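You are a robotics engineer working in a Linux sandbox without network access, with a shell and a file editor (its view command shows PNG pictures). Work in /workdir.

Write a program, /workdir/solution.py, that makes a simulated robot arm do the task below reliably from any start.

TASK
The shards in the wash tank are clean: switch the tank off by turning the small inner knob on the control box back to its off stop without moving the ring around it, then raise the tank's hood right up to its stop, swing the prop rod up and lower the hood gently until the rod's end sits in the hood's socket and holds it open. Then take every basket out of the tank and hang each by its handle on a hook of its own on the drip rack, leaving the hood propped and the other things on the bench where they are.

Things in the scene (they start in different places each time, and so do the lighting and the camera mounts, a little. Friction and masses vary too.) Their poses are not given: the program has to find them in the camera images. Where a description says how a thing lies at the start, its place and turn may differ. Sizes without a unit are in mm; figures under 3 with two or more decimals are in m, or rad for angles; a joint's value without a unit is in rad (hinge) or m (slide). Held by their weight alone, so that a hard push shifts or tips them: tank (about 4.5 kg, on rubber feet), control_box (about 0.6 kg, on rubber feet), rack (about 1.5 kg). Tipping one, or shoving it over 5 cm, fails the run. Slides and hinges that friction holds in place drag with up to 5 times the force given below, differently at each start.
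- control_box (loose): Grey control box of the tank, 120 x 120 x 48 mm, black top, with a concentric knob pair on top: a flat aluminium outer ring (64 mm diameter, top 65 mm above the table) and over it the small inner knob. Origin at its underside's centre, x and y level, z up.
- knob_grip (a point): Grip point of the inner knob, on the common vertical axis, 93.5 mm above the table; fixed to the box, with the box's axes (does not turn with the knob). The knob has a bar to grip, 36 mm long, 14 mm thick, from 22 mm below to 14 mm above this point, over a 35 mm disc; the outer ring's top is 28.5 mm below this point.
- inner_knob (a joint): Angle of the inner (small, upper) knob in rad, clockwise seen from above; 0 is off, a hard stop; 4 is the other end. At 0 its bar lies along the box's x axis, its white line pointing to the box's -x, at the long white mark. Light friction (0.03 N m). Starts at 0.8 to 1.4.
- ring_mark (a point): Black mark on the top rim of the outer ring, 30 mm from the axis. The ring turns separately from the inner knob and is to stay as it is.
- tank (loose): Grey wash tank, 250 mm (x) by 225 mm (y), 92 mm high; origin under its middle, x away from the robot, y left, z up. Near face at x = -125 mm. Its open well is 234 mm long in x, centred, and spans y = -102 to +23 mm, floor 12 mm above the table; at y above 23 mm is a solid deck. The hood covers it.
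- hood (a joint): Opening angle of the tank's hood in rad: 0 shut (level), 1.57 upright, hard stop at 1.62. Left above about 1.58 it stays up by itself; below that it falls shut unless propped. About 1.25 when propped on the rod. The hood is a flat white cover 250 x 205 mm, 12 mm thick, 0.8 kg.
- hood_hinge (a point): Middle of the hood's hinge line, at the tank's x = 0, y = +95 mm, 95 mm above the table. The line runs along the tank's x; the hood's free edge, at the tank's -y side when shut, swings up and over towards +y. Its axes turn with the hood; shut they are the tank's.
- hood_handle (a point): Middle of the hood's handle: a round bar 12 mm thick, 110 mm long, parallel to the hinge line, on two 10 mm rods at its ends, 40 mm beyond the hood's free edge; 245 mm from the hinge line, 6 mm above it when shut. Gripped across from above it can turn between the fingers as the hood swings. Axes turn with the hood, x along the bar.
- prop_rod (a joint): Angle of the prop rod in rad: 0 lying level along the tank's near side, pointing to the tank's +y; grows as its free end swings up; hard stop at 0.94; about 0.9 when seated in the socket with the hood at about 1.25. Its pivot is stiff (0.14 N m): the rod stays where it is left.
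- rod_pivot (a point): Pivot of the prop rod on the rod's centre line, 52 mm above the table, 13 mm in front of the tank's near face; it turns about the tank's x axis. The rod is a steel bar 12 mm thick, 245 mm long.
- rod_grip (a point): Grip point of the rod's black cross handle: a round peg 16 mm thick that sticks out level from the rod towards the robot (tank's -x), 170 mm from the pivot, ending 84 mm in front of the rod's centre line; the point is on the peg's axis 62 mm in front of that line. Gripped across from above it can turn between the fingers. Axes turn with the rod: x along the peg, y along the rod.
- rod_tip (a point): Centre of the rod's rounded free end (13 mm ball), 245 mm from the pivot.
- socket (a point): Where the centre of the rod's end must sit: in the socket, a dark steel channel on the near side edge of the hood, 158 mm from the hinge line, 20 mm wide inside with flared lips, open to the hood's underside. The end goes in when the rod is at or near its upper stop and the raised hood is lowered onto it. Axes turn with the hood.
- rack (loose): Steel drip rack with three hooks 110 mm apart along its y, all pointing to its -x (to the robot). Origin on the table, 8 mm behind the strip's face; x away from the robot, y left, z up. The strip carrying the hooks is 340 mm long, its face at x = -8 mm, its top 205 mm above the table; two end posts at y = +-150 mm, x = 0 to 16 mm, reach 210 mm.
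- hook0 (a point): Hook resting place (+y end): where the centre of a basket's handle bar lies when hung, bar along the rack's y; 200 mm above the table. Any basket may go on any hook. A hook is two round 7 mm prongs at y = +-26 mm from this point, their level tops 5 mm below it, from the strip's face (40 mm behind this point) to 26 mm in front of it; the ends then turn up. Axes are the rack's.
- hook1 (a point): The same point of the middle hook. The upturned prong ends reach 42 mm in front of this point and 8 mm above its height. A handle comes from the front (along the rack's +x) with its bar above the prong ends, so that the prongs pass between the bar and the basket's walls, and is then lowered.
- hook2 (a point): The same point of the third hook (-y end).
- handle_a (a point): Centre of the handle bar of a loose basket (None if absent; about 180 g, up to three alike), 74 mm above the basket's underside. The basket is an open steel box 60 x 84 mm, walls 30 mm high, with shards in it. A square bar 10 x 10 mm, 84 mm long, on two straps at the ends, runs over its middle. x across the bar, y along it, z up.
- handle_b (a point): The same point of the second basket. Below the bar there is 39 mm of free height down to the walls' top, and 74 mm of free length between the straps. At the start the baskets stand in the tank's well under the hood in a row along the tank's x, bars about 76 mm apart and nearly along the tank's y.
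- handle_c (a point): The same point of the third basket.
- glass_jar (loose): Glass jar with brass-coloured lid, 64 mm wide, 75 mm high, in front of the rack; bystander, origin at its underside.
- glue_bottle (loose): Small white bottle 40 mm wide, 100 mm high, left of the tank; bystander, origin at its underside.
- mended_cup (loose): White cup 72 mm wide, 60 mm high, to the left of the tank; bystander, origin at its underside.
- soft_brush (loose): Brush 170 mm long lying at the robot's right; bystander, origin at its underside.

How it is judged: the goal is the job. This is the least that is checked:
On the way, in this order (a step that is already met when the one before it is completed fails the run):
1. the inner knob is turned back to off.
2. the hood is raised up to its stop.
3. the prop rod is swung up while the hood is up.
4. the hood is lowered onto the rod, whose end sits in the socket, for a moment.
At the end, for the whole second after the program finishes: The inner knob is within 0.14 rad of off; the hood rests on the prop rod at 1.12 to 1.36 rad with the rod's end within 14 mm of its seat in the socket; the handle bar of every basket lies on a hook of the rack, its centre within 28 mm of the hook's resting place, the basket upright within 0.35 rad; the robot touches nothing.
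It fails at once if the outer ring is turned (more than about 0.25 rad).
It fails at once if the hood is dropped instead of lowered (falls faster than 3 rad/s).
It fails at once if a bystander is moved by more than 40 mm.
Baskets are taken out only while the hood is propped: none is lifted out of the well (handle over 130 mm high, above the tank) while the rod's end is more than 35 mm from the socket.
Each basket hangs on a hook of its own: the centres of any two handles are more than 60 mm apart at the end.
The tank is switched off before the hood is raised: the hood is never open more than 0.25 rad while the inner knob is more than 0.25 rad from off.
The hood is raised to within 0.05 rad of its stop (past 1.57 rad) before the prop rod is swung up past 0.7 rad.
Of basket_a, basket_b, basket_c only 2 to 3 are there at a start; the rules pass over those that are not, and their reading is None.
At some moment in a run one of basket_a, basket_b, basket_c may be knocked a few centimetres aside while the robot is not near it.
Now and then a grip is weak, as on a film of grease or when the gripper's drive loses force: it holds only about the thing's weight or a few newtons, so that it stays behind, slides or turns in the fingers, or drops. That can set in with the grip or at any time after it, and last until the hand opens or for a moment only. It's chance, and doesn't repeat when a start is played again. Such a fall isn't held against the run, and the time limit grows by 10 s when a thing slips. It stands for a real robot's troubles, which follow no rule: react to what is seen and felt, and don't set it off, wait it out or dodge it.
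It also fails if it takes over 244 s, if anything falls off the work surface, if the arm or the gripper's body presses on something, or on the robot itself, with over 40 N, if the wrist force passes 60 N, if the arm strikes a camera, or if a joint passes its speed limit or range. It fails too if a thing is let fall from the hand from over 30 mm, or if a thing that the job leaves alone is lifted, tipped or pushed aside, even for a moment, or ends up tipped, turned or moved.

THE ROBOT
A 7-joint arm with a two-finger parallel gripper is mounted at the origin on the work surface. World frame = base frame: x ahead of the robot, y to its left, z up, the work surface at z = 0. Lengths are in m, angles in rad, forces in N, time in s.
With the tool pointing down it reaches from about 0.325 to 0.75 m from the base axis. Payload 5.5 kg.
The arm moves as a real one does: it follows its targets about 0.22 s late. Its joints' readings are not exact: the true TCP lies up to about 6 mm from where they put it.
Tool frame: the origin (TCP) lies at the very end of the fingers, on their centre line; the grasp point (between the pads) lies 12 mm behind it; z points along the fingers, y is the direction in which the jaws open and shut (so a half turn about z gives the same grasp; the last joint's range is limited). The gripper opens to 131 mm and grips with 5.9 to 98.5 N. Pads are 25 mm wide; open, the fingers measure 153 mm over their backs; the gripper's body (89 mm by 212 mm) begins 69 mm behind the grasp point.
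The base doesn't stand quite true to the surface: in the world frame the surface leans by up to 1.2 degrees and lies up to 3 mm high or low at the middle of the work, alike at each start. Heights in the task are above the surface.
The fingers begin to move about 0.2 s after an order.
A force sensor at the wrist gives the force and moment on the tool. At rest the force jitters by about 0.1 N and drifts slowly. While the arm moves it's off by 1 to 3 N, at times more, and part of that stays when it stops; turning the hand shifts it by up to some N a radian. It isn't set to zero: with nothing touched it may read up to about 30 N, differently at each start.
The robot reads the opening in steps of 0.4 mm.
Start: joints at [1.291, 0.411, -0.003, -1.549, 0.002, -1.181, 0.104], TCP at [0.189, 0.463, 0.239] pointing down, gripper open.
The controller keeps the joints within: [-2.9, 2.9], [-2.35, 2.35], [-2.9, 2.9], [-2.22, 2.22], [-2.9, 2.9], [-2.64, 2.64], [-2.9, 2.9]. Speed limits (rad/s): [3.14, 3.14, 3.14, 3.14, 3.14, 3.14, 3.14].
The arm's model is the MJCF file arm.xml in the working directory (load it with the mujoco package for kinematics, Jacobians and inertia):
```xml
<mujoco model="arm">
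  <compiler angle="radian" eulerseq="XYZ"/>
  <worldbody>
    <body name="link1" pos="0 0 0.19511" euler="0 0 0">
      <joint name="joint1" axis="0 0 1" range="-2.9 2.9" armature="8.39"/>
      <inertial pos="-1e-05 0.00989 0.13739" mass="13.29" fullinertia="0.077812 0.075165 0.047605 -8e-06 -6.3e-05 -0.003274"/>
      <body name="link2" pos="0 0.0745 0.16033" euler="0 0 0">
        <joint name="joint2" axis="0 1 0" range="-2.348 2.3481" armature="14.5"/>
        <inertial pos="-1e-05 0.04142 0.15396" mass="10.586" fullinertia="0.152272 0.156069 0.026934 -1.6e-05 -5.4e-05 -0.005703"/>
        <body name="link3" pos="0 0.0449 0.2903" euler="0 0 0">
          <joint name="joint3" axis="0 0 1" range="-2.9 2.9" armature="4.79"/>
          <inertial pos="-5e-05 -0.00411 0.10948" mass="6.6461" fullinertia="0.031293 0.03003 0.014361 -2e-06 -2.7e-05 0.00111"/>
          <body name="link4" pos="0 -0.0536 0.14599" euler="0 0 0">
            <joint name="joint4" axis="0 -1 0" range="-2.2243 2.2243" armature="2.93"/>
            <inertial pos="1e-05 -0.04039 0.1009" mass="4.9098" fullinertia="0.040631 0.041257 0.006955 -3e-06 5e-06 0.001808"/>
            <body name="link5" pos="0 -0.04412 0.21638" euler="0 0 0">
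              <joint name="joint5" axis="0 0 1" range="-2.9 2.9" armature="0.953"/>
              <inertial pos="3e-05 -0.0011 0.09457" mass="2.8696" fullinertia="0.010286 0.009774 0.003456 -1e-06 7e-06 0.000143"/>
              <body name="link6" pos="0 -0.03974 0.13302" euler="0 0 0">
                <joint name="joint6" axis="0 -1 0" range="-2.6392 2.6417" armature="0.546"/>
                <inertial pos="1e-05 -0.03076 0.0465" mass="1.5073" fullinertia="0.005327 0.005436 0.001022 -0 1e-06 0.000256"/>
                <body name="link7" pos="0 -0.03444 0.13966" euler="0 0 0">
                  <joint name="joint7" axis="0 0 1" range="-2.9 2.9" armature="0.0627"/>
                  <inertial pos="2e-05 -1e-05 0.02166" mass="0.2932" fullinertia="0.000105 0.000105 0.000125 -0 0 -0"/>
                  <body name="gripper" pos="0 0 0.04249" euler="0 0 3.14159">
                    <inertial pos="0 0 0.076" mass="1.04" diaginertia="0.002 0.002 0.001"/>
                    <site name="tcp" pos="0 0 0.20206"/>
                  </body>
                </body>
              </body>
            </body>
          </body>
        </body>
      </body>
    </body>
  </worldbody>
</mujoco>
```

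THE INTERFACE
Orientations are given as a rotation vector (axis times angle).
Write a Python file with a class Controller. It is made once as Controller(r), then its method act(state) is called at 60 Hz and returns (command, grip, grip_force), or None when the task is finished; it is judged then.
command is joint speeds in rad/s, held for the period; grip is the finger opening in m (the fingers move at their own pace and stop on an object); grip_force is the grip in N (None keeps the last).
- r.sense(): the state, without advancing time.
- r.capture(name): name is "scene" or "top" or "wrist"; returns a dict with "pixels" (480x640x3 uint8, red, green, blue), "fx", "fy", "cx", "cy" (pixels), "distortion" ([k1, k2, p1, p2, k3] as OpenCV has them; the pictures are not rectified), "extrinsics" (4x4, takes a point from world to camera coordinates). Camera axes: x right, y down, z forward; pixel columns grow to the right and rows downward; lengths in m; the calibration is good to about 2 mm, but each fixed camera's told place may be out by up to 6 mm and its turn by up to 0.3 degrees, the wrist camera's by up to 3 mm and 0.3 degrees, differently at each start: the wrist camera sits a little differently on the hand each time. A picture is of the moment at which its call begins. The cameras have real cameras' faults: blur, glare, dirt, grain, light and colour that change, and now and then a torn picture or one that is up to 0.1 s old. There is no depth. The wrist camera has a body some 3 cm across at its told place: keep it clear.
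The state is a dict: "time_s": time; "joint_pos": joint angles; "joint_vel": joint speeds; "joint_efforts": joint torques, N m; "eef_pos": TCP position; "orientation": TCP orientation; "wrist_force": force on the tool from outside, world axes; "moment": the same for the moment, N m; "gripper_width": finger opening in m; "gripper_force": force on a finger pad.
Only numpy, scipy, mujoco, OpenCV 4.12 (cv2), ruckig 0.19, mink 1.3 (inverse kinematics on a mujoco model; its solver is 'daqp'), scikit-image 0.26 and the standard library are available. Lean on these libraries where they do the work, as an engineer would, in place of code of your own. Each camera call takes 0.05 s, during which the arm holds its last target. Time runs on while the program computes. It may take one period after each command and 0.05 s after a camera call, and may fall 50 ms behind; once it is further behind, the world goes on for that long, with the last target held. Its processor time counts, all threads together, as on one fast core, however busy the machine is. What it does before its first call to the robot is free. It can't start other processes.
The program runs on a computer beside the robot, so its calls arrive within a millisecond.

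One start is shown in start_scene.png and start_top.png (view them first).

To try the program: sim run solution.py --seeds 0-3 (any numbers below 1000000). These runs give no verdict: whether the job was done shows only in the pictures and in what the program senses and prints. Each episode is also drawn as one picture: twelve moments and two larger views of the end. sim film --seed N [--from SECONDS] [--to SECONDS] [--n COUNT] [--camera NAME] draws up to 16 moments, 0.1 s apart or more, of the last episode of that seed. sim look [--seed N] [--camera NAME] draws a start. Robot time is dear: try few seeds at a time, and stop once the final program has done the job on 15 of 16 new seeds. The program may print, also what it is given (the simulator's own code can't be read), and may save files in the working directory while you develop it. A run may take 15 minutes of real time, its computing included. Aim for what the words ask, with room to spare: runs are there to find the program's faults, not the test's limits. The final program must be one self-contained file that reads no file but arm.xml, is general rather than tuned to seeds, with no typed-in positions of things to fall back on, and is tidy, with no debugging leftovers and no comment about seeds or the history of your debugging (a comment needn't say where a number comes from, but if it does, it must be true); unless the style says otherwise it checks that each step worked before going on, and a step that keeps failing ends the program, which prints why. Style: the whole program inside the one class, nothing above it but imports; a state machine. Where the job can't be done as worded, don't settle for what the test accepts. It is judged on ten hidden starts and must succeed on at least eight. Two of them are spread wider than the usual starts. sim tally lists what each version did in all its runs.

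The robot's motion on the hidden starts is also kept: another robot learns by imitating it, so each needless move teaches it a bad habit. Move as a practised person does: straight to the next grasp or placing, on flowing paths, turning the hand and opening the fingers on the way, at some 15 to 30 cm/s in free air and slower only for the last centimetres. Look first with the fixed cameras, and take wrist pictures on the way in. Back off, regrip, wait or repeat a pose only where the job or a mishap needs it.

View /workdir/start_scene.png

View /workdir/start_top.png

```bash
cd /workdir; ls -la; cat arm.xml | head -5; sim --help; nproc; free -g; python -V
```

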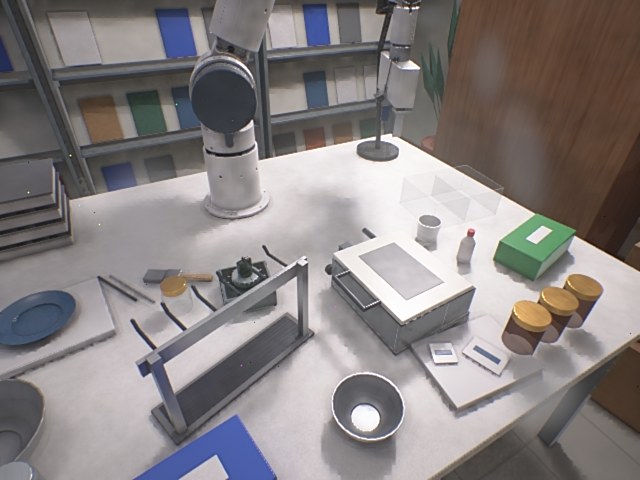

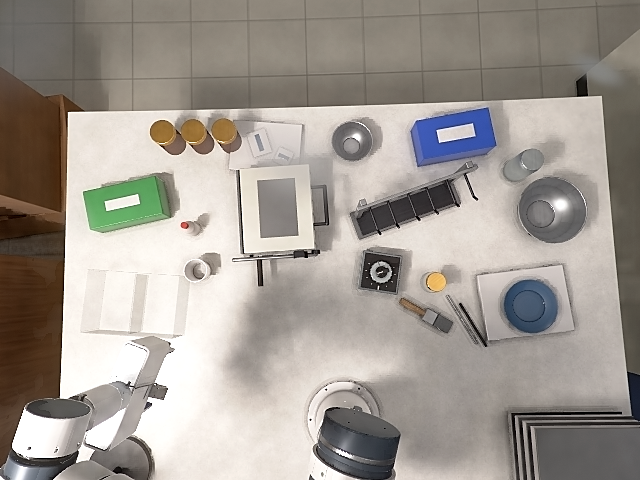

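```text
total 776
drwxr-xr-x  3 agent agent   4096 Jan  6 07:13 .
drwxr-xr-x 23 root  root    4096 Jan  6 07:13 ..
-rw-r--r--  1 agent agent   2440 Jan  1  1970 arm.xml
drwxr-xr-x  2 agent agent   4096 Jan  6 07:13 pics
-rw-r--r--  1 agent agent 373335 Jan  1  1970 start_scene.png
-rw-r--r--  1 agent agent 397945 Jan  1  1970 start_top.png
<mujoco model="arm">
  <compiler angle="radian" eulerseq="XYZ"/>
  <worldbody>
    <body name="link1" pos="0 0 0.19511" euler="0 0 0">
      <joint name="joint1" axis="0 0 1" range="-2.9 2.9" armature="8.39"/>
usage: sim [-h] {run,look,film,tally} ...

positional arguments:
  {run,look,film,tally}

options:
  -h, --help            show this help message and exit
4
               total        used        free      shared  buff/cache   available
Mem:               7           0           6           0           0           7
Swap:              0           0           0
Python 3.13.15
```

```bash
cd /workdir; for c in run look film tally; do sim $c --help; done; ls pics; sim tally; pip list 2>/dev/null
```

```text
usage: sim run [-h] [--seeds SEEDS] [--film] program

positional arguments:
  program

options:
  -h, --help     show this help message and exit
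  --seeds SEEDS
  --film
usage: sim look [-h] [--seed SEED] [--camera CAMERA]

options:
  -h, --help       show this help message and exit
  --seed SEED
  --camera CAMERA
usage: sim film [-h] [--seed SEED] [--from START] [--to STOP] [--n N]
                [--camera CAMERA]

options:
  -h, --help       show this help message and exit
  --seed SEED
  --from START
  --to STOP
  --n N
  --camera CAMERA
usage: sim tally [-h] [program]

positional arguments:
  program

options:
  -h, --help  show this help message and exit
no runs yet
```

```bash
cd /workdir; for s in 0 1 2 3; do sim look --seed $s --camera top; done; sim look --seed 0 --camera wrist; sim look --seed 0; ls -la pics; python -c "import matplotlib" ; python -c "import PIL"
```

```text
picture: /workdir/pics/look_1.png
picture: /workdir/pics/look_2.png
picture: /workdir/pics/look_3.png
picture: /workdir/pics/look_4.png
picture: /workdir/pics/look_5.png
picture: /workdir/pics/look_6.png
total 2772
drwxr-xr-x 2 agent agent   4096 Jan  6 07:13 .
drwxr-xr-x 3 agent agent   4096 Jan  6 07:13 ..
-rw-r--r-- 1 agent agent 397857 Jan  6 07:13 look_1.png
-rw-r--r-- 1 agent agent 378668 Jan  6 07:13 look_2.png
-rw-r--r-- 1 agent agent 641941 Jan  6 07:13 look_3.png
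-rw-r--r-- 1 agent agent 474366 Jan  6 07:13 look_4.png
-rw-r--r-- 1 agent agent 382022 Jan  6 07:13 look_5.png
-rw-r--r-- 1 agent agent 543388 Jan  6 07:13 look_6.png
Traceback (most recent call last):
  File "<string>", line 1, in <module>
    import matplotlib
ModuleNotFoundError: No module named 'matplotlib'
```

View /workdir/pics/look_2.png

View /workdir/pics/look_3.png

View /workdir/pics/look_4.png

View /workdir/pics/look_5.png

View /workdir/pics/look_6.png

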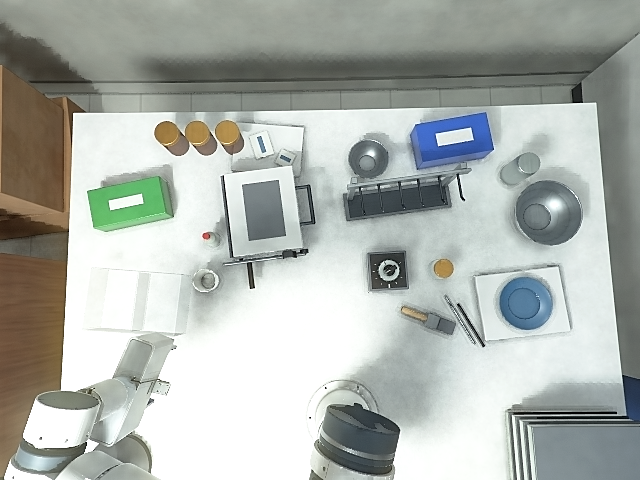

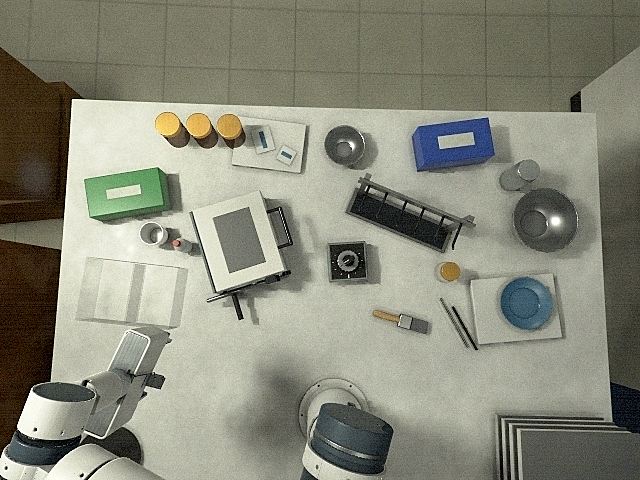

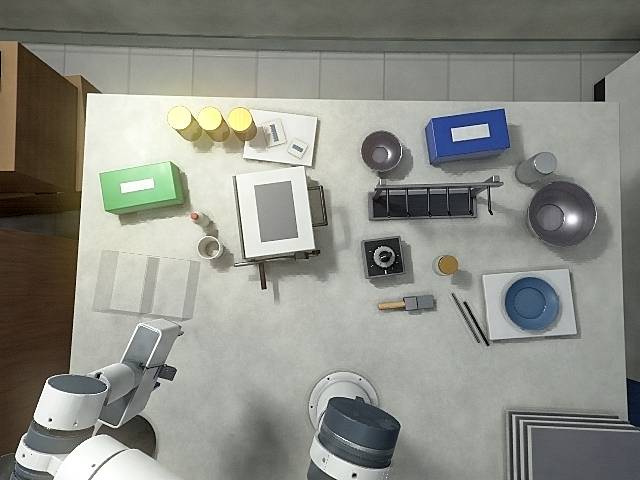

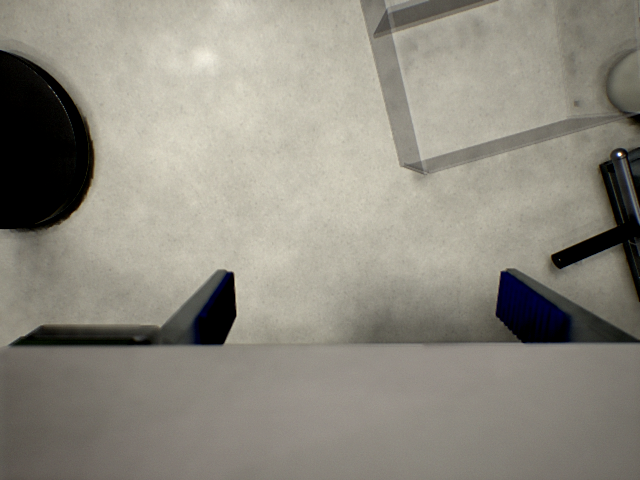

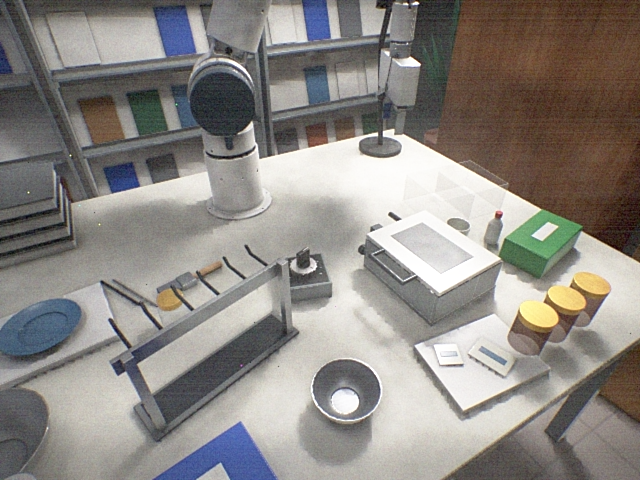

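```bash
mkdir -p /workdir/dev/data; cd /workdir; cat > dev/grab.py <<'E'
import numpy as np, pickle, time, os
class Controller:
    def __init__(s, r):
        s.r=r
    def act(s, st):
        d={'state':st}
        for n in ['top','scene','wrist']:
            d[n]=[s.r.capture(n) for _ in range(3)]
        d['end']=s.r.sense()
        k=len([f for f in os.listdir('/workdir/dev/data') if f.startswith('g')])
        name='/workdir/dev/data/g%d.pkl'%int(time.time()*1000)
        pickle.dump(d,open(name,'wb'))
        print(name)
        np.set_printoptions(precision=4,suppress=True)
        print(st)
        for n in ['top','scene','wrist']:
            c=d[n][0]; print(n,{k:v for k,v in c.items() if k not in('pixels','extrinsics')}); print(np.linalg.inv(c['extrinsics']))
        return None
E
time sim run dev/grab.py --seeds 0-1; ls dev/data pics
```

```text
seed 0: ran (1.75 s)
  peaks (forces smoothed over 0.04 s; joint_speed as a share of its limit): {'wrist_N': 0.31, 'joint_speed': 0.0}
  printed:
    /workdir/dev/data/g1799219633173.pkl
    {'time_s': 0.0, 'joint_pos': array([ 1.2907,  0.4181, -0.0021, -1.5493,  0.0028, -1.1811,  0.1039]), 'joint_vel': array([-0.001 , -0.0016, -0.0014,  0.0001, -0.0002,  0.0002,  0.0002]), 'joint_efforts': array([ -0.1776, -56.8388,  -4.8555,  29.9169,  -1.8882,  -0.0166,
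             0.0289]), 'eef_pos': array([0.1878, 0.4625, 0.235 ]), 'orientation': array([ 2.6046,  1.751 , -0.01  ]), 'wrist_force': array([ 2.6356,  4.9739, -8.3255]), 'moment': array([ 0.1203, -0.1568, -0.0581]), 'gripper_force': 0.0, 'gripper_width': 0.130986}
    top {'fx': 409.2, 'fy': 409.2, 'cx': 322.6, 'cy': 253.4, 'distortion': array([0.0384, 0.    , 0.    , 0.    , 0.    ])}
    [[-0.0073 -0.9958  0.0913  0.3794]
     [-0.9999  0.0063 -0.0117  0.0587]
     [ 0.0111 -0.0913 -0.9958  1.2726]
     [ 0.      0.      0.      1.    ]]
    scene {'fx': 391.97, 'fy': 391.51, 'cx': 324.31, 'cy': 243.04, 'distortion': array([-0.0529,  0.0582,  0.0001,  0.0002, -0.0191])}
    [[ 0.4947  0.5269 -0.6911  1.108 ]
     [ 0.8691 -0.3044  0.39   -0.2997]
     [-0.0049 -0.7935 -0.6085  0.6917]
     [ 0.      0.      0.      1.    ]]
    wrist {'fx': 391.39, 'fy': 390.83, 'cx': 319.61, 'cy': 235.37, 'distortion': array([-0.0549,  0.062 ,  0.0002, -0.    , -0.021 ])}
    [[ 0.9256 -0.3663 -0.0952  0.1954]
     [-0.3785 -0.8957 -0.2335  0.539 ]
     [ 0.0002  0.2521 -0.9677  0.4159]
     [ 0.      0.      0.      1.    ]]
seed 1: ran (1.75 s)
  peaks (forces smoothed over 0.04 s; joint_speed as a share of its limit): {'wrist_N': 0.31, 'joint_speed': 0.0}
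  printed:
    /workdir/dev/data/g1799219633507.pkl
    {'time_s': 0.0, 'joint_pos': array([ 1.2907,  0.4181, -0.0021, -1.5493,  0.0028, -1.1811,  0.1039]), 'joint_vel': array([-0.0009, -0.0013, -0.0001,  0.0008, -0.0001, -0.0004,  0.0004]), 'joint_efforts': array([ -0.1734, -56.8076,  -4.8405,  29.9541,  -1.8604,  -0.0046,
             0.0284]), 'eef_pos': array([0.1878, 0.4625, 0.2349]), 'orientation': array([ 2.6045,  1.7511, -0.01  ]), 'wrist_force': array([ 0.7154, -4.8072, -2.1486]), 'moment': array([-0.0488,  0.0078, -0.0559]), 'gripper_force': 0.0, 'gripper_width': 0.130986}
    top {'fx': 409.2, 'fy': 409.2, 'cx': 322.6, 'cy': 253.4, 'distortion': array([0.0384, 0.    , 0.    , 0.    , 0.    ])}
    [[-0.0201 -0.9947  0.1008  0.3619]
     [-0.9998  0.0194 -0.0083  0.0695]
     [ 0.0063 -0.101  -0.9949  1.2936]
     [ 0.      0.      0.      1.    ]]
    scene {'fx': 391.97, 'fy': 391.51, 'cx': 324.31, 'cy': 243.04, 'distortion': array([-0.0529,  0.0582,  0.0001,  0.0002, -0.0191])}
    [[ 0.5208  0.4922 -0.6975  1.1107]
     [ 0.8537 -0.3005  0.4253 -0.3215]
     [-0.0002 -0.8169 -0.5767  0.6536]
     [ 0.      0.      0.      1.    ]]
    wrist {'fx': 391.39, 'fy': 390.83, 'cx': 319.61, 'cy': 235.37, 'distortion': array([-0.0549,  0.062 ,  0.0002, -0.    , -0.021 ])}
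    [[ 0.9256 -0.3663 -0.0952  0.1954]
     [-0.3785 -0.8957 -0.2335  0.539 ]
     [ 0.0002  0.2521 -0.9677  0.4159]
     [ 0.      0.      0.      1.    ]]
2 run
dev/data:
g1799219633173.pkl
g1799219633507.pkl

pics:
look_1.png
look_2.png
look_3.png
look_4.png
look_5.png
look_6.png

real	0m4.647s
user	0m0.025s
sys	0m0.004s
```

```bash
cd /workdir; mv dev/data/g1799219633173.pkl dev/data/s0.pkl; mv dev/data/g1799219633507.pkl dev/data/s1.pkl
sed -i '/np.set_print/,/print(np.linalg/d' dev/grab.py; sed -i 's/int(time.time()\*1000)/int(time.time()*1e6)/' dev/grab.py; cat dev/grab.py | tail -5
sim run dev/grab.py --seeds 2-23 > dev/log.txt; python - <<'E'
import re,os
t=open('/workdir/dev/log.txt').read()
for m in re.finditer(r'seed (\d+):.*?(/workdir/dev/data/g\d+.pkl)',t,re.S):
    os.rename(m[2],'/workdir/dev/data/s%s.pkl'%m[1])
E
ls dev/data pics; tail -5 dev/log.txt
```

```text
        k=len([f for f in os.listdir('/workdir/dev/data') if f.startswith('g')])
        name='/workdir/dev/data/g%d.pkl'%int(time.time()*1e6)
        pickle.dump(d,open(name,'wb'))
        print(name)
        return None
dev/data:
s0.pkl
s1.pkl
s10.pkl
s11.pkl
s12.pkl
s13.pkl
s14.pkl
s15.pkl
s16.pkl
s17.pkl
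s18.pkl
s19.pkl
s2.pkl
s20.pkl
s21.pkl
s22.pkl
s23.pkl
s3.pkl
s4.pkl
s5.pkl
s6.pkl
s7.pkl
s8.pkl
s9.pkl

pics:
look_1.png
look_2.png
look_3.png
look_4.png
look_5.png
look_6.png
seed 23: ran (1.75 s)
  peaks (forces smoothed over 0.04 s; joint_speed as a share of its limit): {'wrist_N': 0.31, 'joint_speed': 0.0}
  printed:
    /workdir/dev/data/g1799219678186284.pkl
22 run
```

```bash
cd /workdir; cat > dev/util.py <<'E'
import numpy as np, cv2, pickle
def load(s): return pickle.load(open(f'/workdir/dev/data/s{s}.pkl','rb'))
def proj(c,P):
    P=np.asarray(P,float); sh=P.shape[:-1]
    E=c['extrinsics']; K=np.array([[c['fx'],0,c['cx']],[0,c['fy'],c['cy']],[0,0,1]])
    Q=P.reshape(-1,3)@E[:3,:3].T+E[:3,3]
    x=Q[:,0]/Q[:,2];y=Q[:,1]/Q[:,2];k1,k2,p1,p2,k3=c['distortion'];r=x*x+y*y
    g=1+r*(k1+r*(k2+r*k3))
    return np.stack([c['fx']*(x*g+2*p1*x*y+p2*(r+2*x*x))+c['cx'],c['fy']*(y*g+p1*(r+2*y*y)+2*p2*x*y)+c['cy']],-1).reshape(*sh,2)
def ortho(c,z,x0,x1,y0,y1,res):
    xs=np.arange(x1,x0,-res);ys=np.arange(y1,y0,-res)
    X,Y=np.meshgrid(xs,ys,indexing='ij')
    uv=proj(c,np.stack([X,Y,np.full_like(X,z)],-1)).astype(np.float32)
    return cv2.remap(c['pixels'],uv[...,0],uv[...,1],cv2.INTER_CUBIC)
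def save(n,im): cv2.imwrite(n,im[...,::-1] if im.ndim==3 else im)
def tile(ims,n):
    ims=list(ims)
    while len(ims)%n: ims.append(np.zeros_like(ims[0]))
    return np.vstack([np.hstack(ims[i:i+n]) for i in range(0,len(ims),n)])
E
cd dev; python - <<'E'
from util import *
ims=[]
for s in range(24):
    im=load(s)['top'][0]['pixels'][120:340,150:530].copy()
    cv2.putText(im,str(s),(5,20),0,.6,(255,0,0),2); ims.append(im)
save('o.png',tile(ims,4))
d=load(0)
save('o2.png',cv2.resize(d['top'][0]['pixels'][140:320,200:520],None,fx=5,fy=5,interpolation=cv2.INTER_CUBIC))
d=load(1)
save('o3.png',cv2.resize(d['scene'][0]['pixels'][190:450,100:520],None,fx=4,fy=4,interpolation=cv2.INTER_CUBIC))
E
```

View /workdir/dev/o.png

View /workdir/dev/o2.png

View /workdir/dev/o3.png

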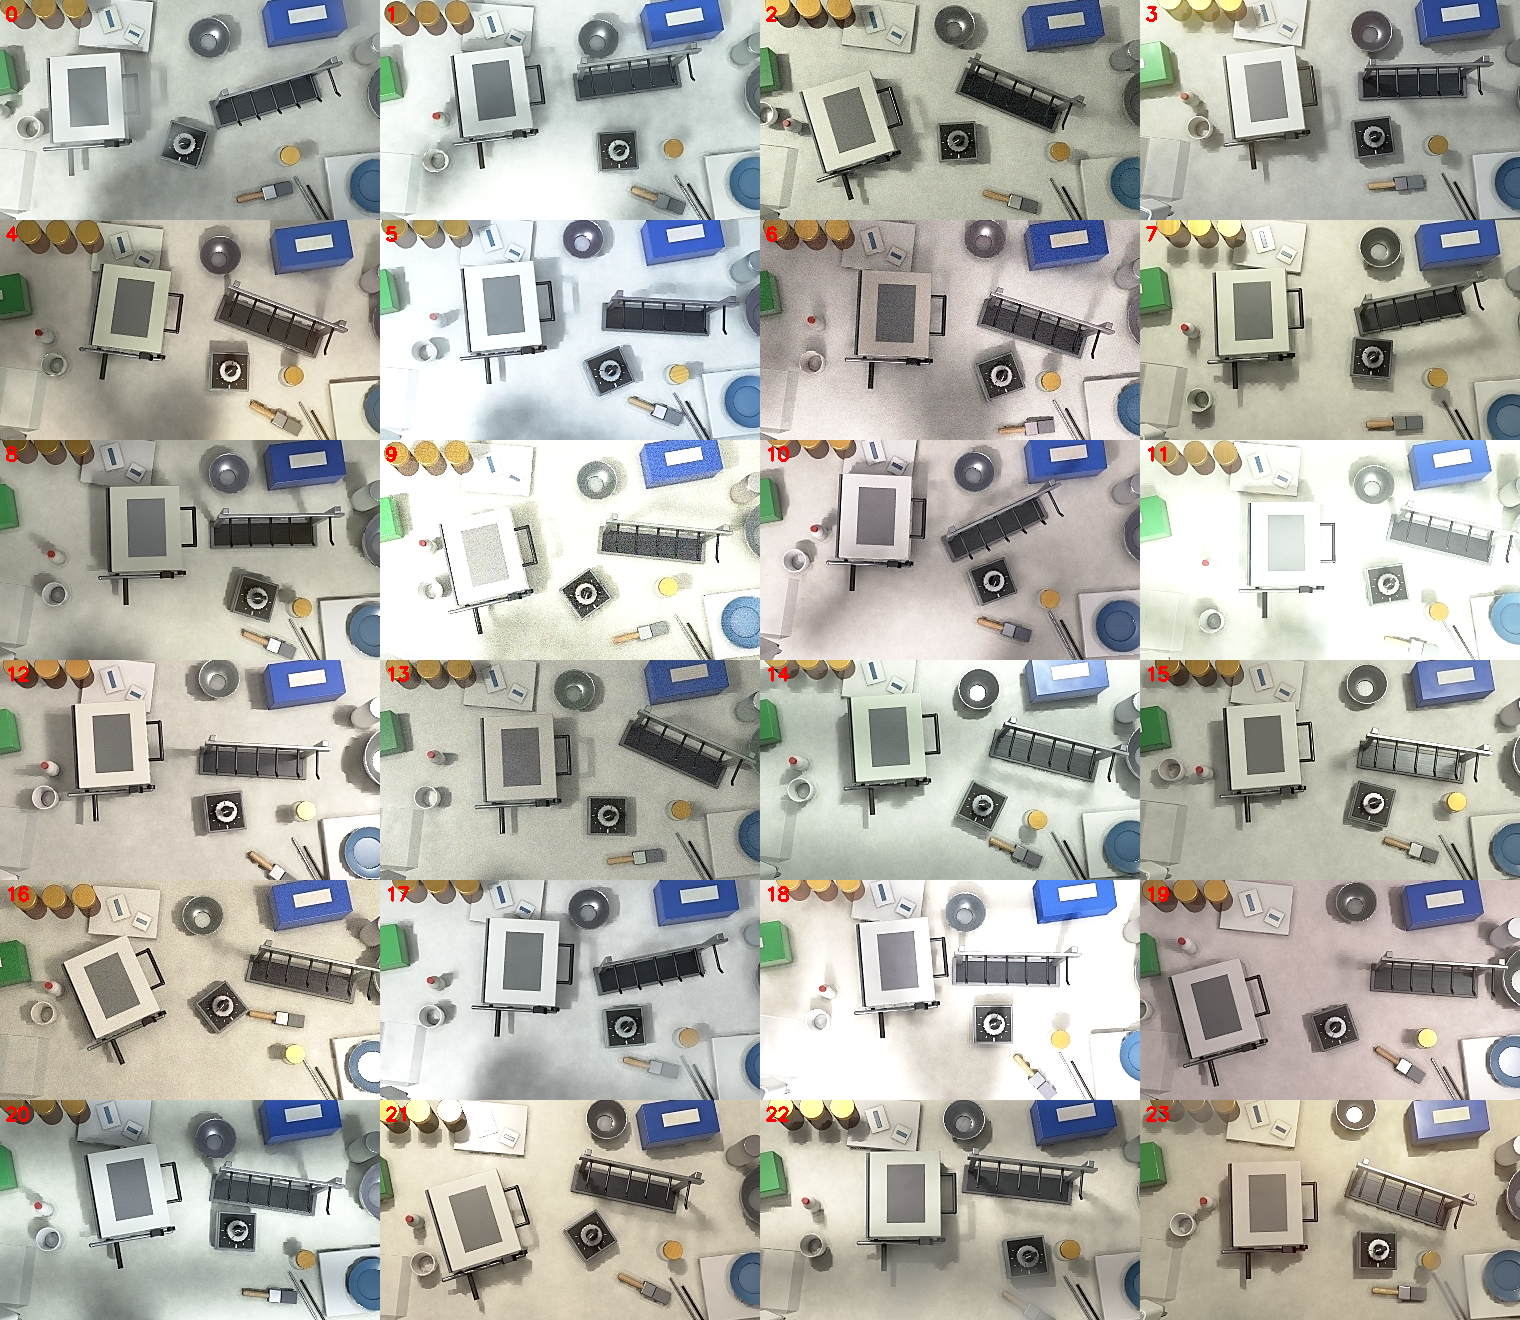

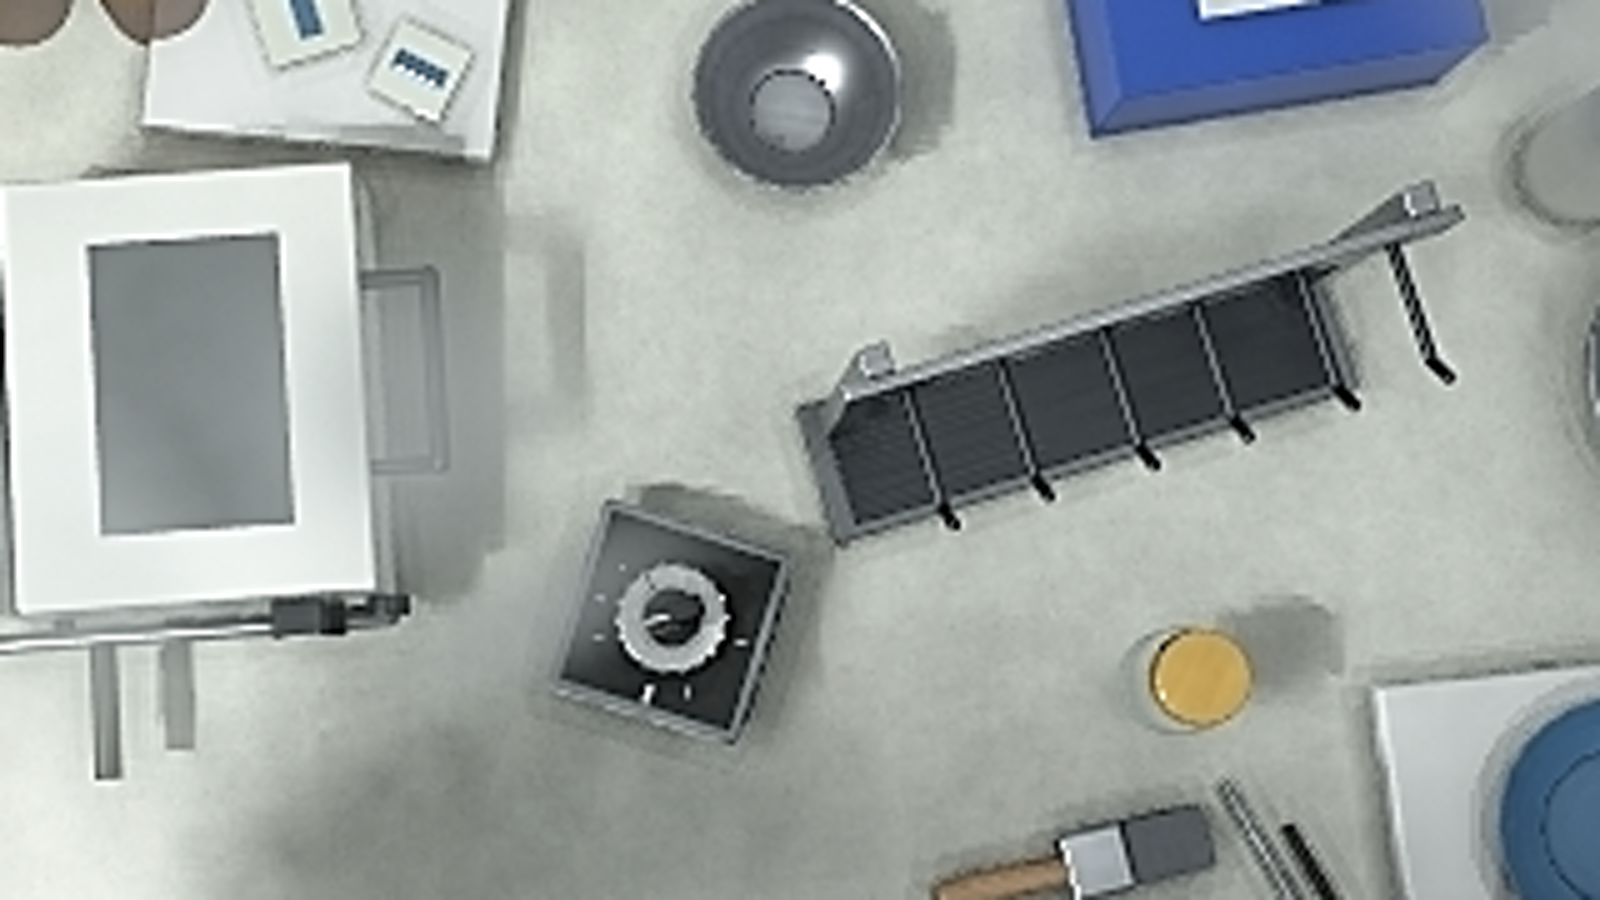

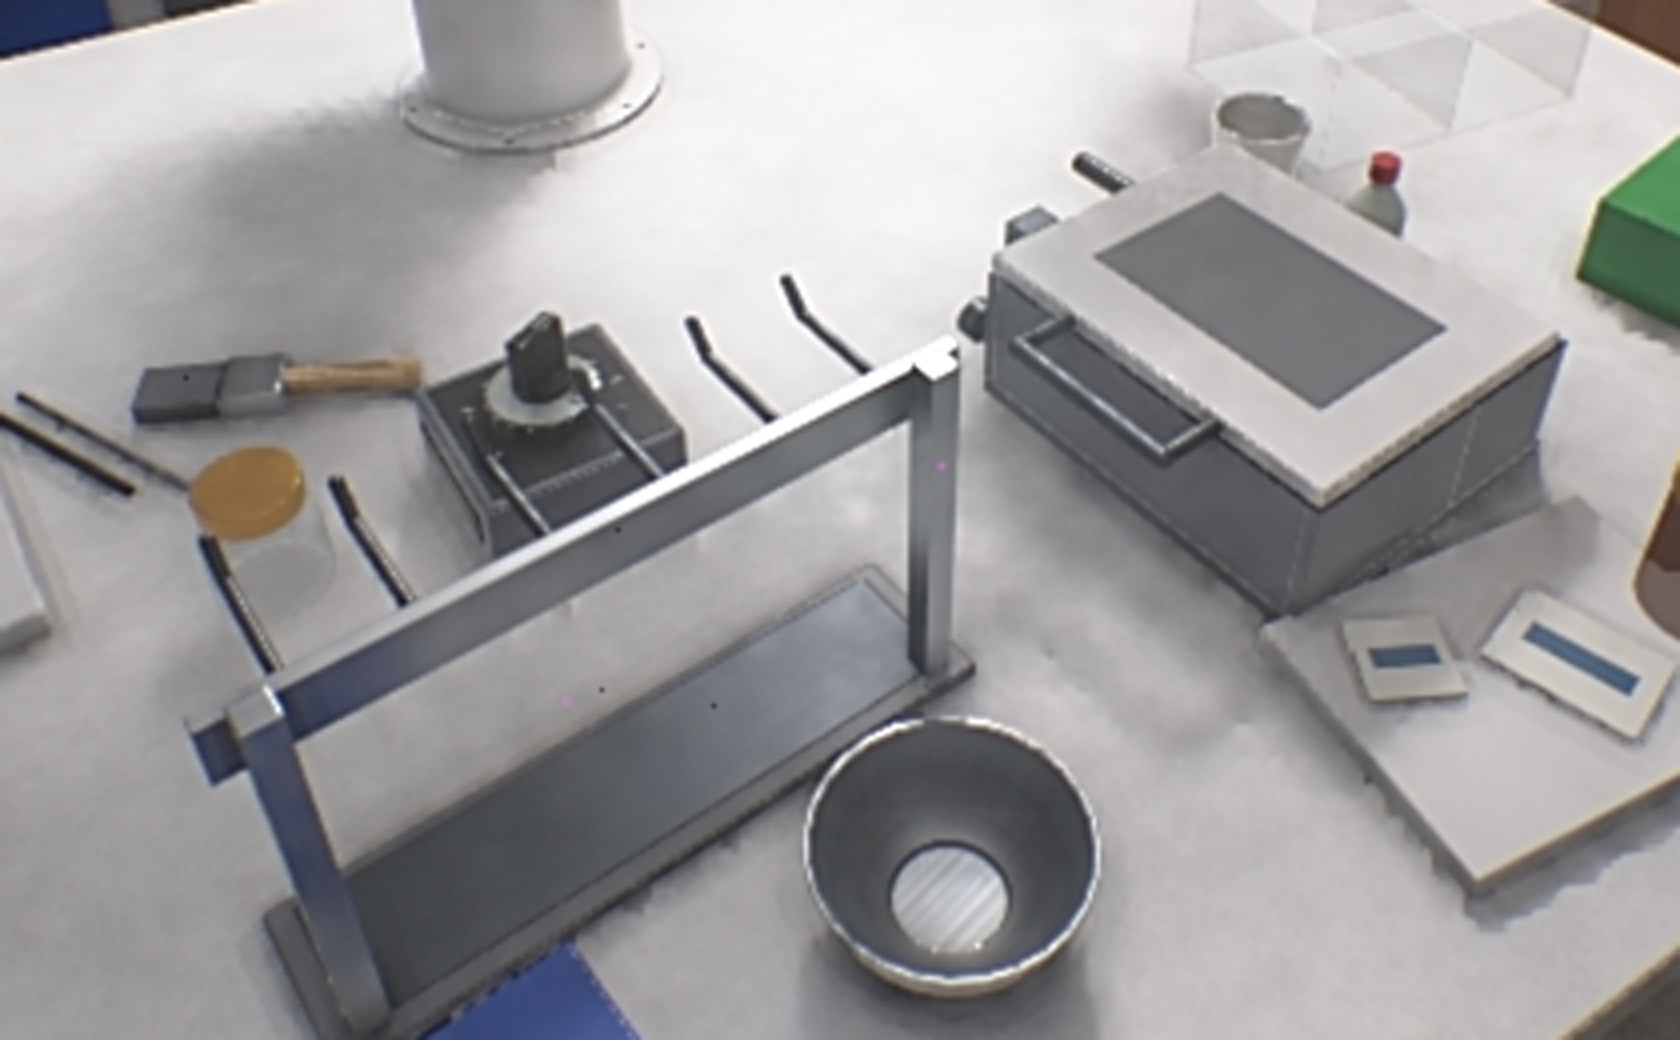

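```bash
cd /workdir/dev; python - <<'E'
from util import *
def grid(im,x1,y1,res):
    im=im.copy()
    for x in np.arange(0,1,.05):
        r=int(round((x1-x)/res)); cv2.line(im,(0,r),(15,r),(255,0,0)); cv2.putText(im,'%.2f'%x,(17,r+4),0,.4,(255,0,0))
    for y in np.arange(-1,1,.05):
        r=int(round((y1-y)/res)); cv2.line(im,(r,0),(r,15),(255,0,0)); cv2.putText(im,'%.2f'%y,(r-15,28),0,.35,(255,0,0))
    return im
d=load(8)
for n in ['top','scene']:
    d[n][0]['pixels']=np.mean([c['pixels'] for c in d[n]],0).astype(np.uint8)
a=grid(ortho(d['top'][0],.107,.25,.75,-.45,.45,.0006),.75,.45,.0006)
b=grid(ortho(d['scene'][0],.107,.25,.75,-.45,.45,.0006),.75,.45,.0006)
save('o.png',np.vstack([a,b]))
for s in range(24):
    d=load(s)
    print(s,[ [round(float(np.abs(d[n][i]['pixels'].astype(float)-d[n][(i+1)%3]['pixels']).mean()),1) for i in range(3)] for n in ['top','scene','wrist']])
E
```

View /workdir/dev/o.png

```text
0 [[0.6, 0.6, 0.6], [14.9, 11.7, 9.4], [4.8, 1.9, 3.6]]
1 [[0.7, 0.7, 0.7], [4.1, 3.1, 2.3], [0.0, 0.0, 0.0]]
2 [[8.5, 9.1, 8.2], [3.1, 2.4, 1.8], [1.0, 1.3, 1.3]]
3 [[2.3, 2.3, 2.2], [3.7, 2.8, 2.1], [1.1, 1.1, 1.1]]
4 [[6.1, 8.1, 4.8], [7.7, 5.9, 4.3], [2.8, 1.0, 2.8]]
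5 [[0.5, 0.5, 0.5], [6.1, 5.9, 5.9], [0.0, 0.0, 0.0]]
6 [[10.2, 11.1, 9.8], [2.7, 2.7, 2.7], [8.9, 11.0, 6.7]]
7 [[1.1, 1.4, 1.0], [1.4, 1.0, 0.8], [1.9, 2.4, 1.5]]
8 [[8.5, 10.8, 6.5], [0.4, 0.3, 0.4], [2.2, 2.4, 1.6]]
9 [[11.5, 11.5, 11.5], [1.2, 1.2, 1.2], [2.7, 3.4, 2.1]]
10 [[2.4, 2.4, 2.4], [0.9, 0.9, 0.9], [3.2, 1.0, 3.2]]
11 [[17.9, 21.5, 11.9], [0.4, 0.4, 0.4], [3.3, 3.6, 4.5]]
12 [[2.5, 2.5, 2.5], [1.5, 1.2, 0.9], [0.0, 0.0, 0.0]]
13 [[8.8, 8.7, 8.7], [1.2, 1.2, 1.2], [1.2, 4.6, 3.8]]
14 [[19.7, 26.8, 15.5], [24.0, 18.6, 14.0], [4.6, 5.1, 2.8]]
15 [[1.7, 1.7, 1.7], [3.2, 2.5, 1.8], [1.1, 1.1, 1.1]]
16 [[7.9, 7.9, 7.9], [2.1, 1.7, 1.3], [19.9, 27.4, 15.1]]
17 [[5.4, 6.9, 4.1], [2.9, 2.2, 1.7], [0.3, 0.3, 0.2]]
18 [[1.6, 1.6, 1.6], [11.0, 8.4, 6.1], [0.0, 0.0, 0.0]]
19 [[0.7, 0.6, 0.7], [1.7, 1.6, 1.5], [0.0, 0.0, 0.0]]
20 [[30.8, 39.4, 22.0], [0.5, 0.5, 0.5], [0.0, 0.0, 0.0]]
21 [[1.7, 2.0, 1.4], [0.4, 0.4, 0.4], [0.0, 0.0, 0.0]]
22 [[24.2, 31.7, 16.9], [0.4, 0.4, 0.4], [0.0, 0.0, 0.0]]
23 [[0.6, 0.6, 0.6], [2.2, 1.7, 1.3], [2.9, 2.1, 1.2]]
```

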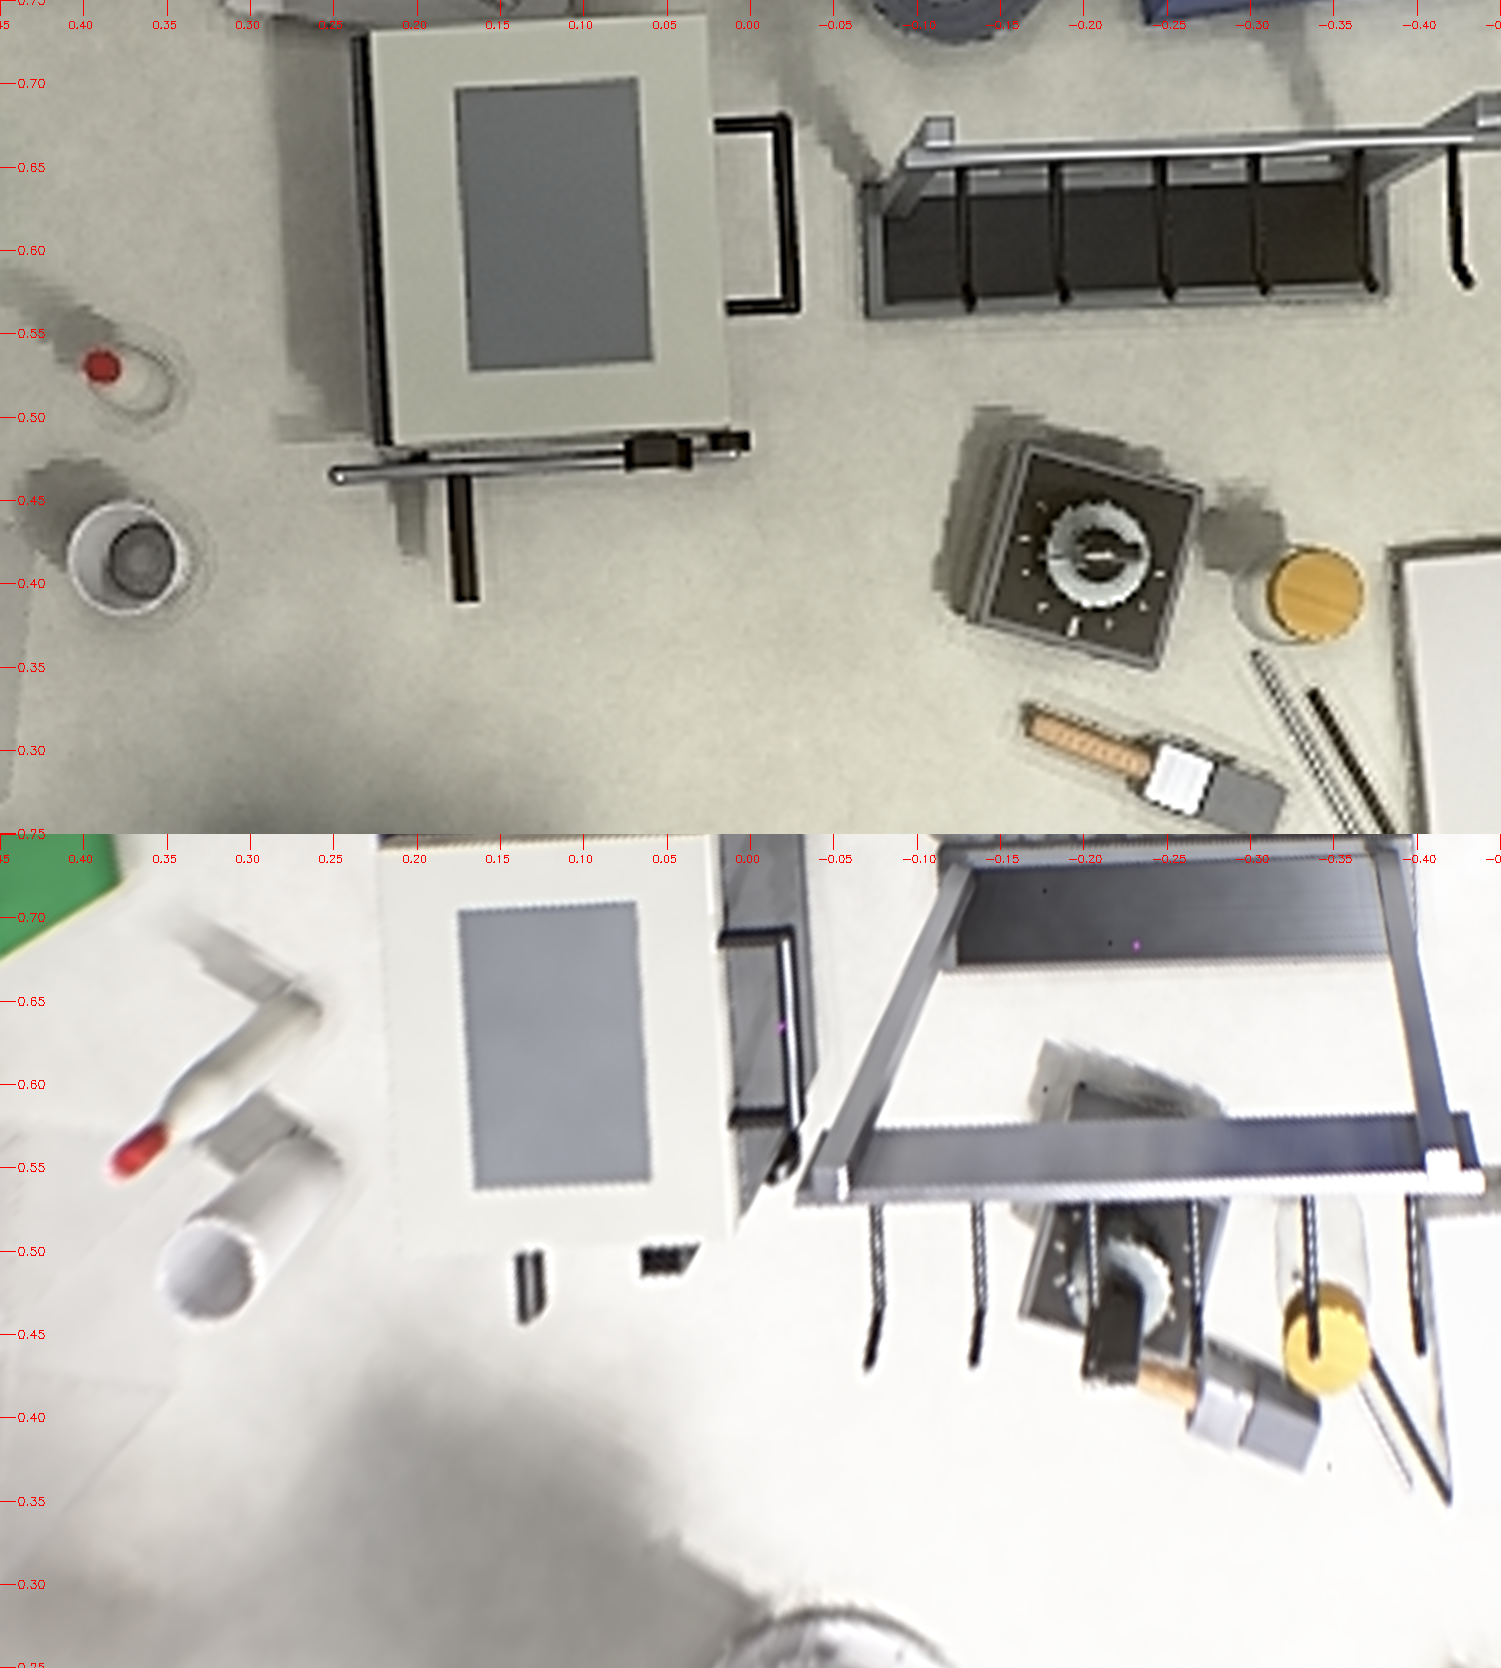

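```bash
cd /workdir/dev; cat >> util.py <<'E'
def grid(im,x1,y1,res,step=.02):
    im=im.copy()
    for x in np.arange(-1,1,step):
        r=int(round((x1-x)/res)); cv2.line(im,(0,r),(15,r),(255,0,0)); cv2.putText(im,'%d'%round(x*1000),(17,r+4),0,.35,(255,0,0))
    for y in np.arange(-1,1,step):
        r=int(round((y1-y)/res)); cv2.line(im,(r,0),(r,15),(255,0,0)); cv2.putText(im,'%d'%round(y*1000),(r-12,28),0,.35,(255,0,0))
    return im
E
python - <<'E'
from util import *
d=load(3)
ims=[]
for n in ['top','scene']:
    d[n][0]['pixels']=np.mean([c['pixels'] for c in d[n]],0).astype(np.uint8)
for z in [.008,.205,.048]:
  for n in ['top','scene']:
    x0,x1=(.5,.72) if z!=.048 else (.33,.55)
    ims.append(grid(ortho(d[n][0],z,x0,x1,-.46,-.04,.0005),x1,-.04,.0005)[:439])
save('o.png',tile(ims,2))
E
```

View /workdir/dev/o.png

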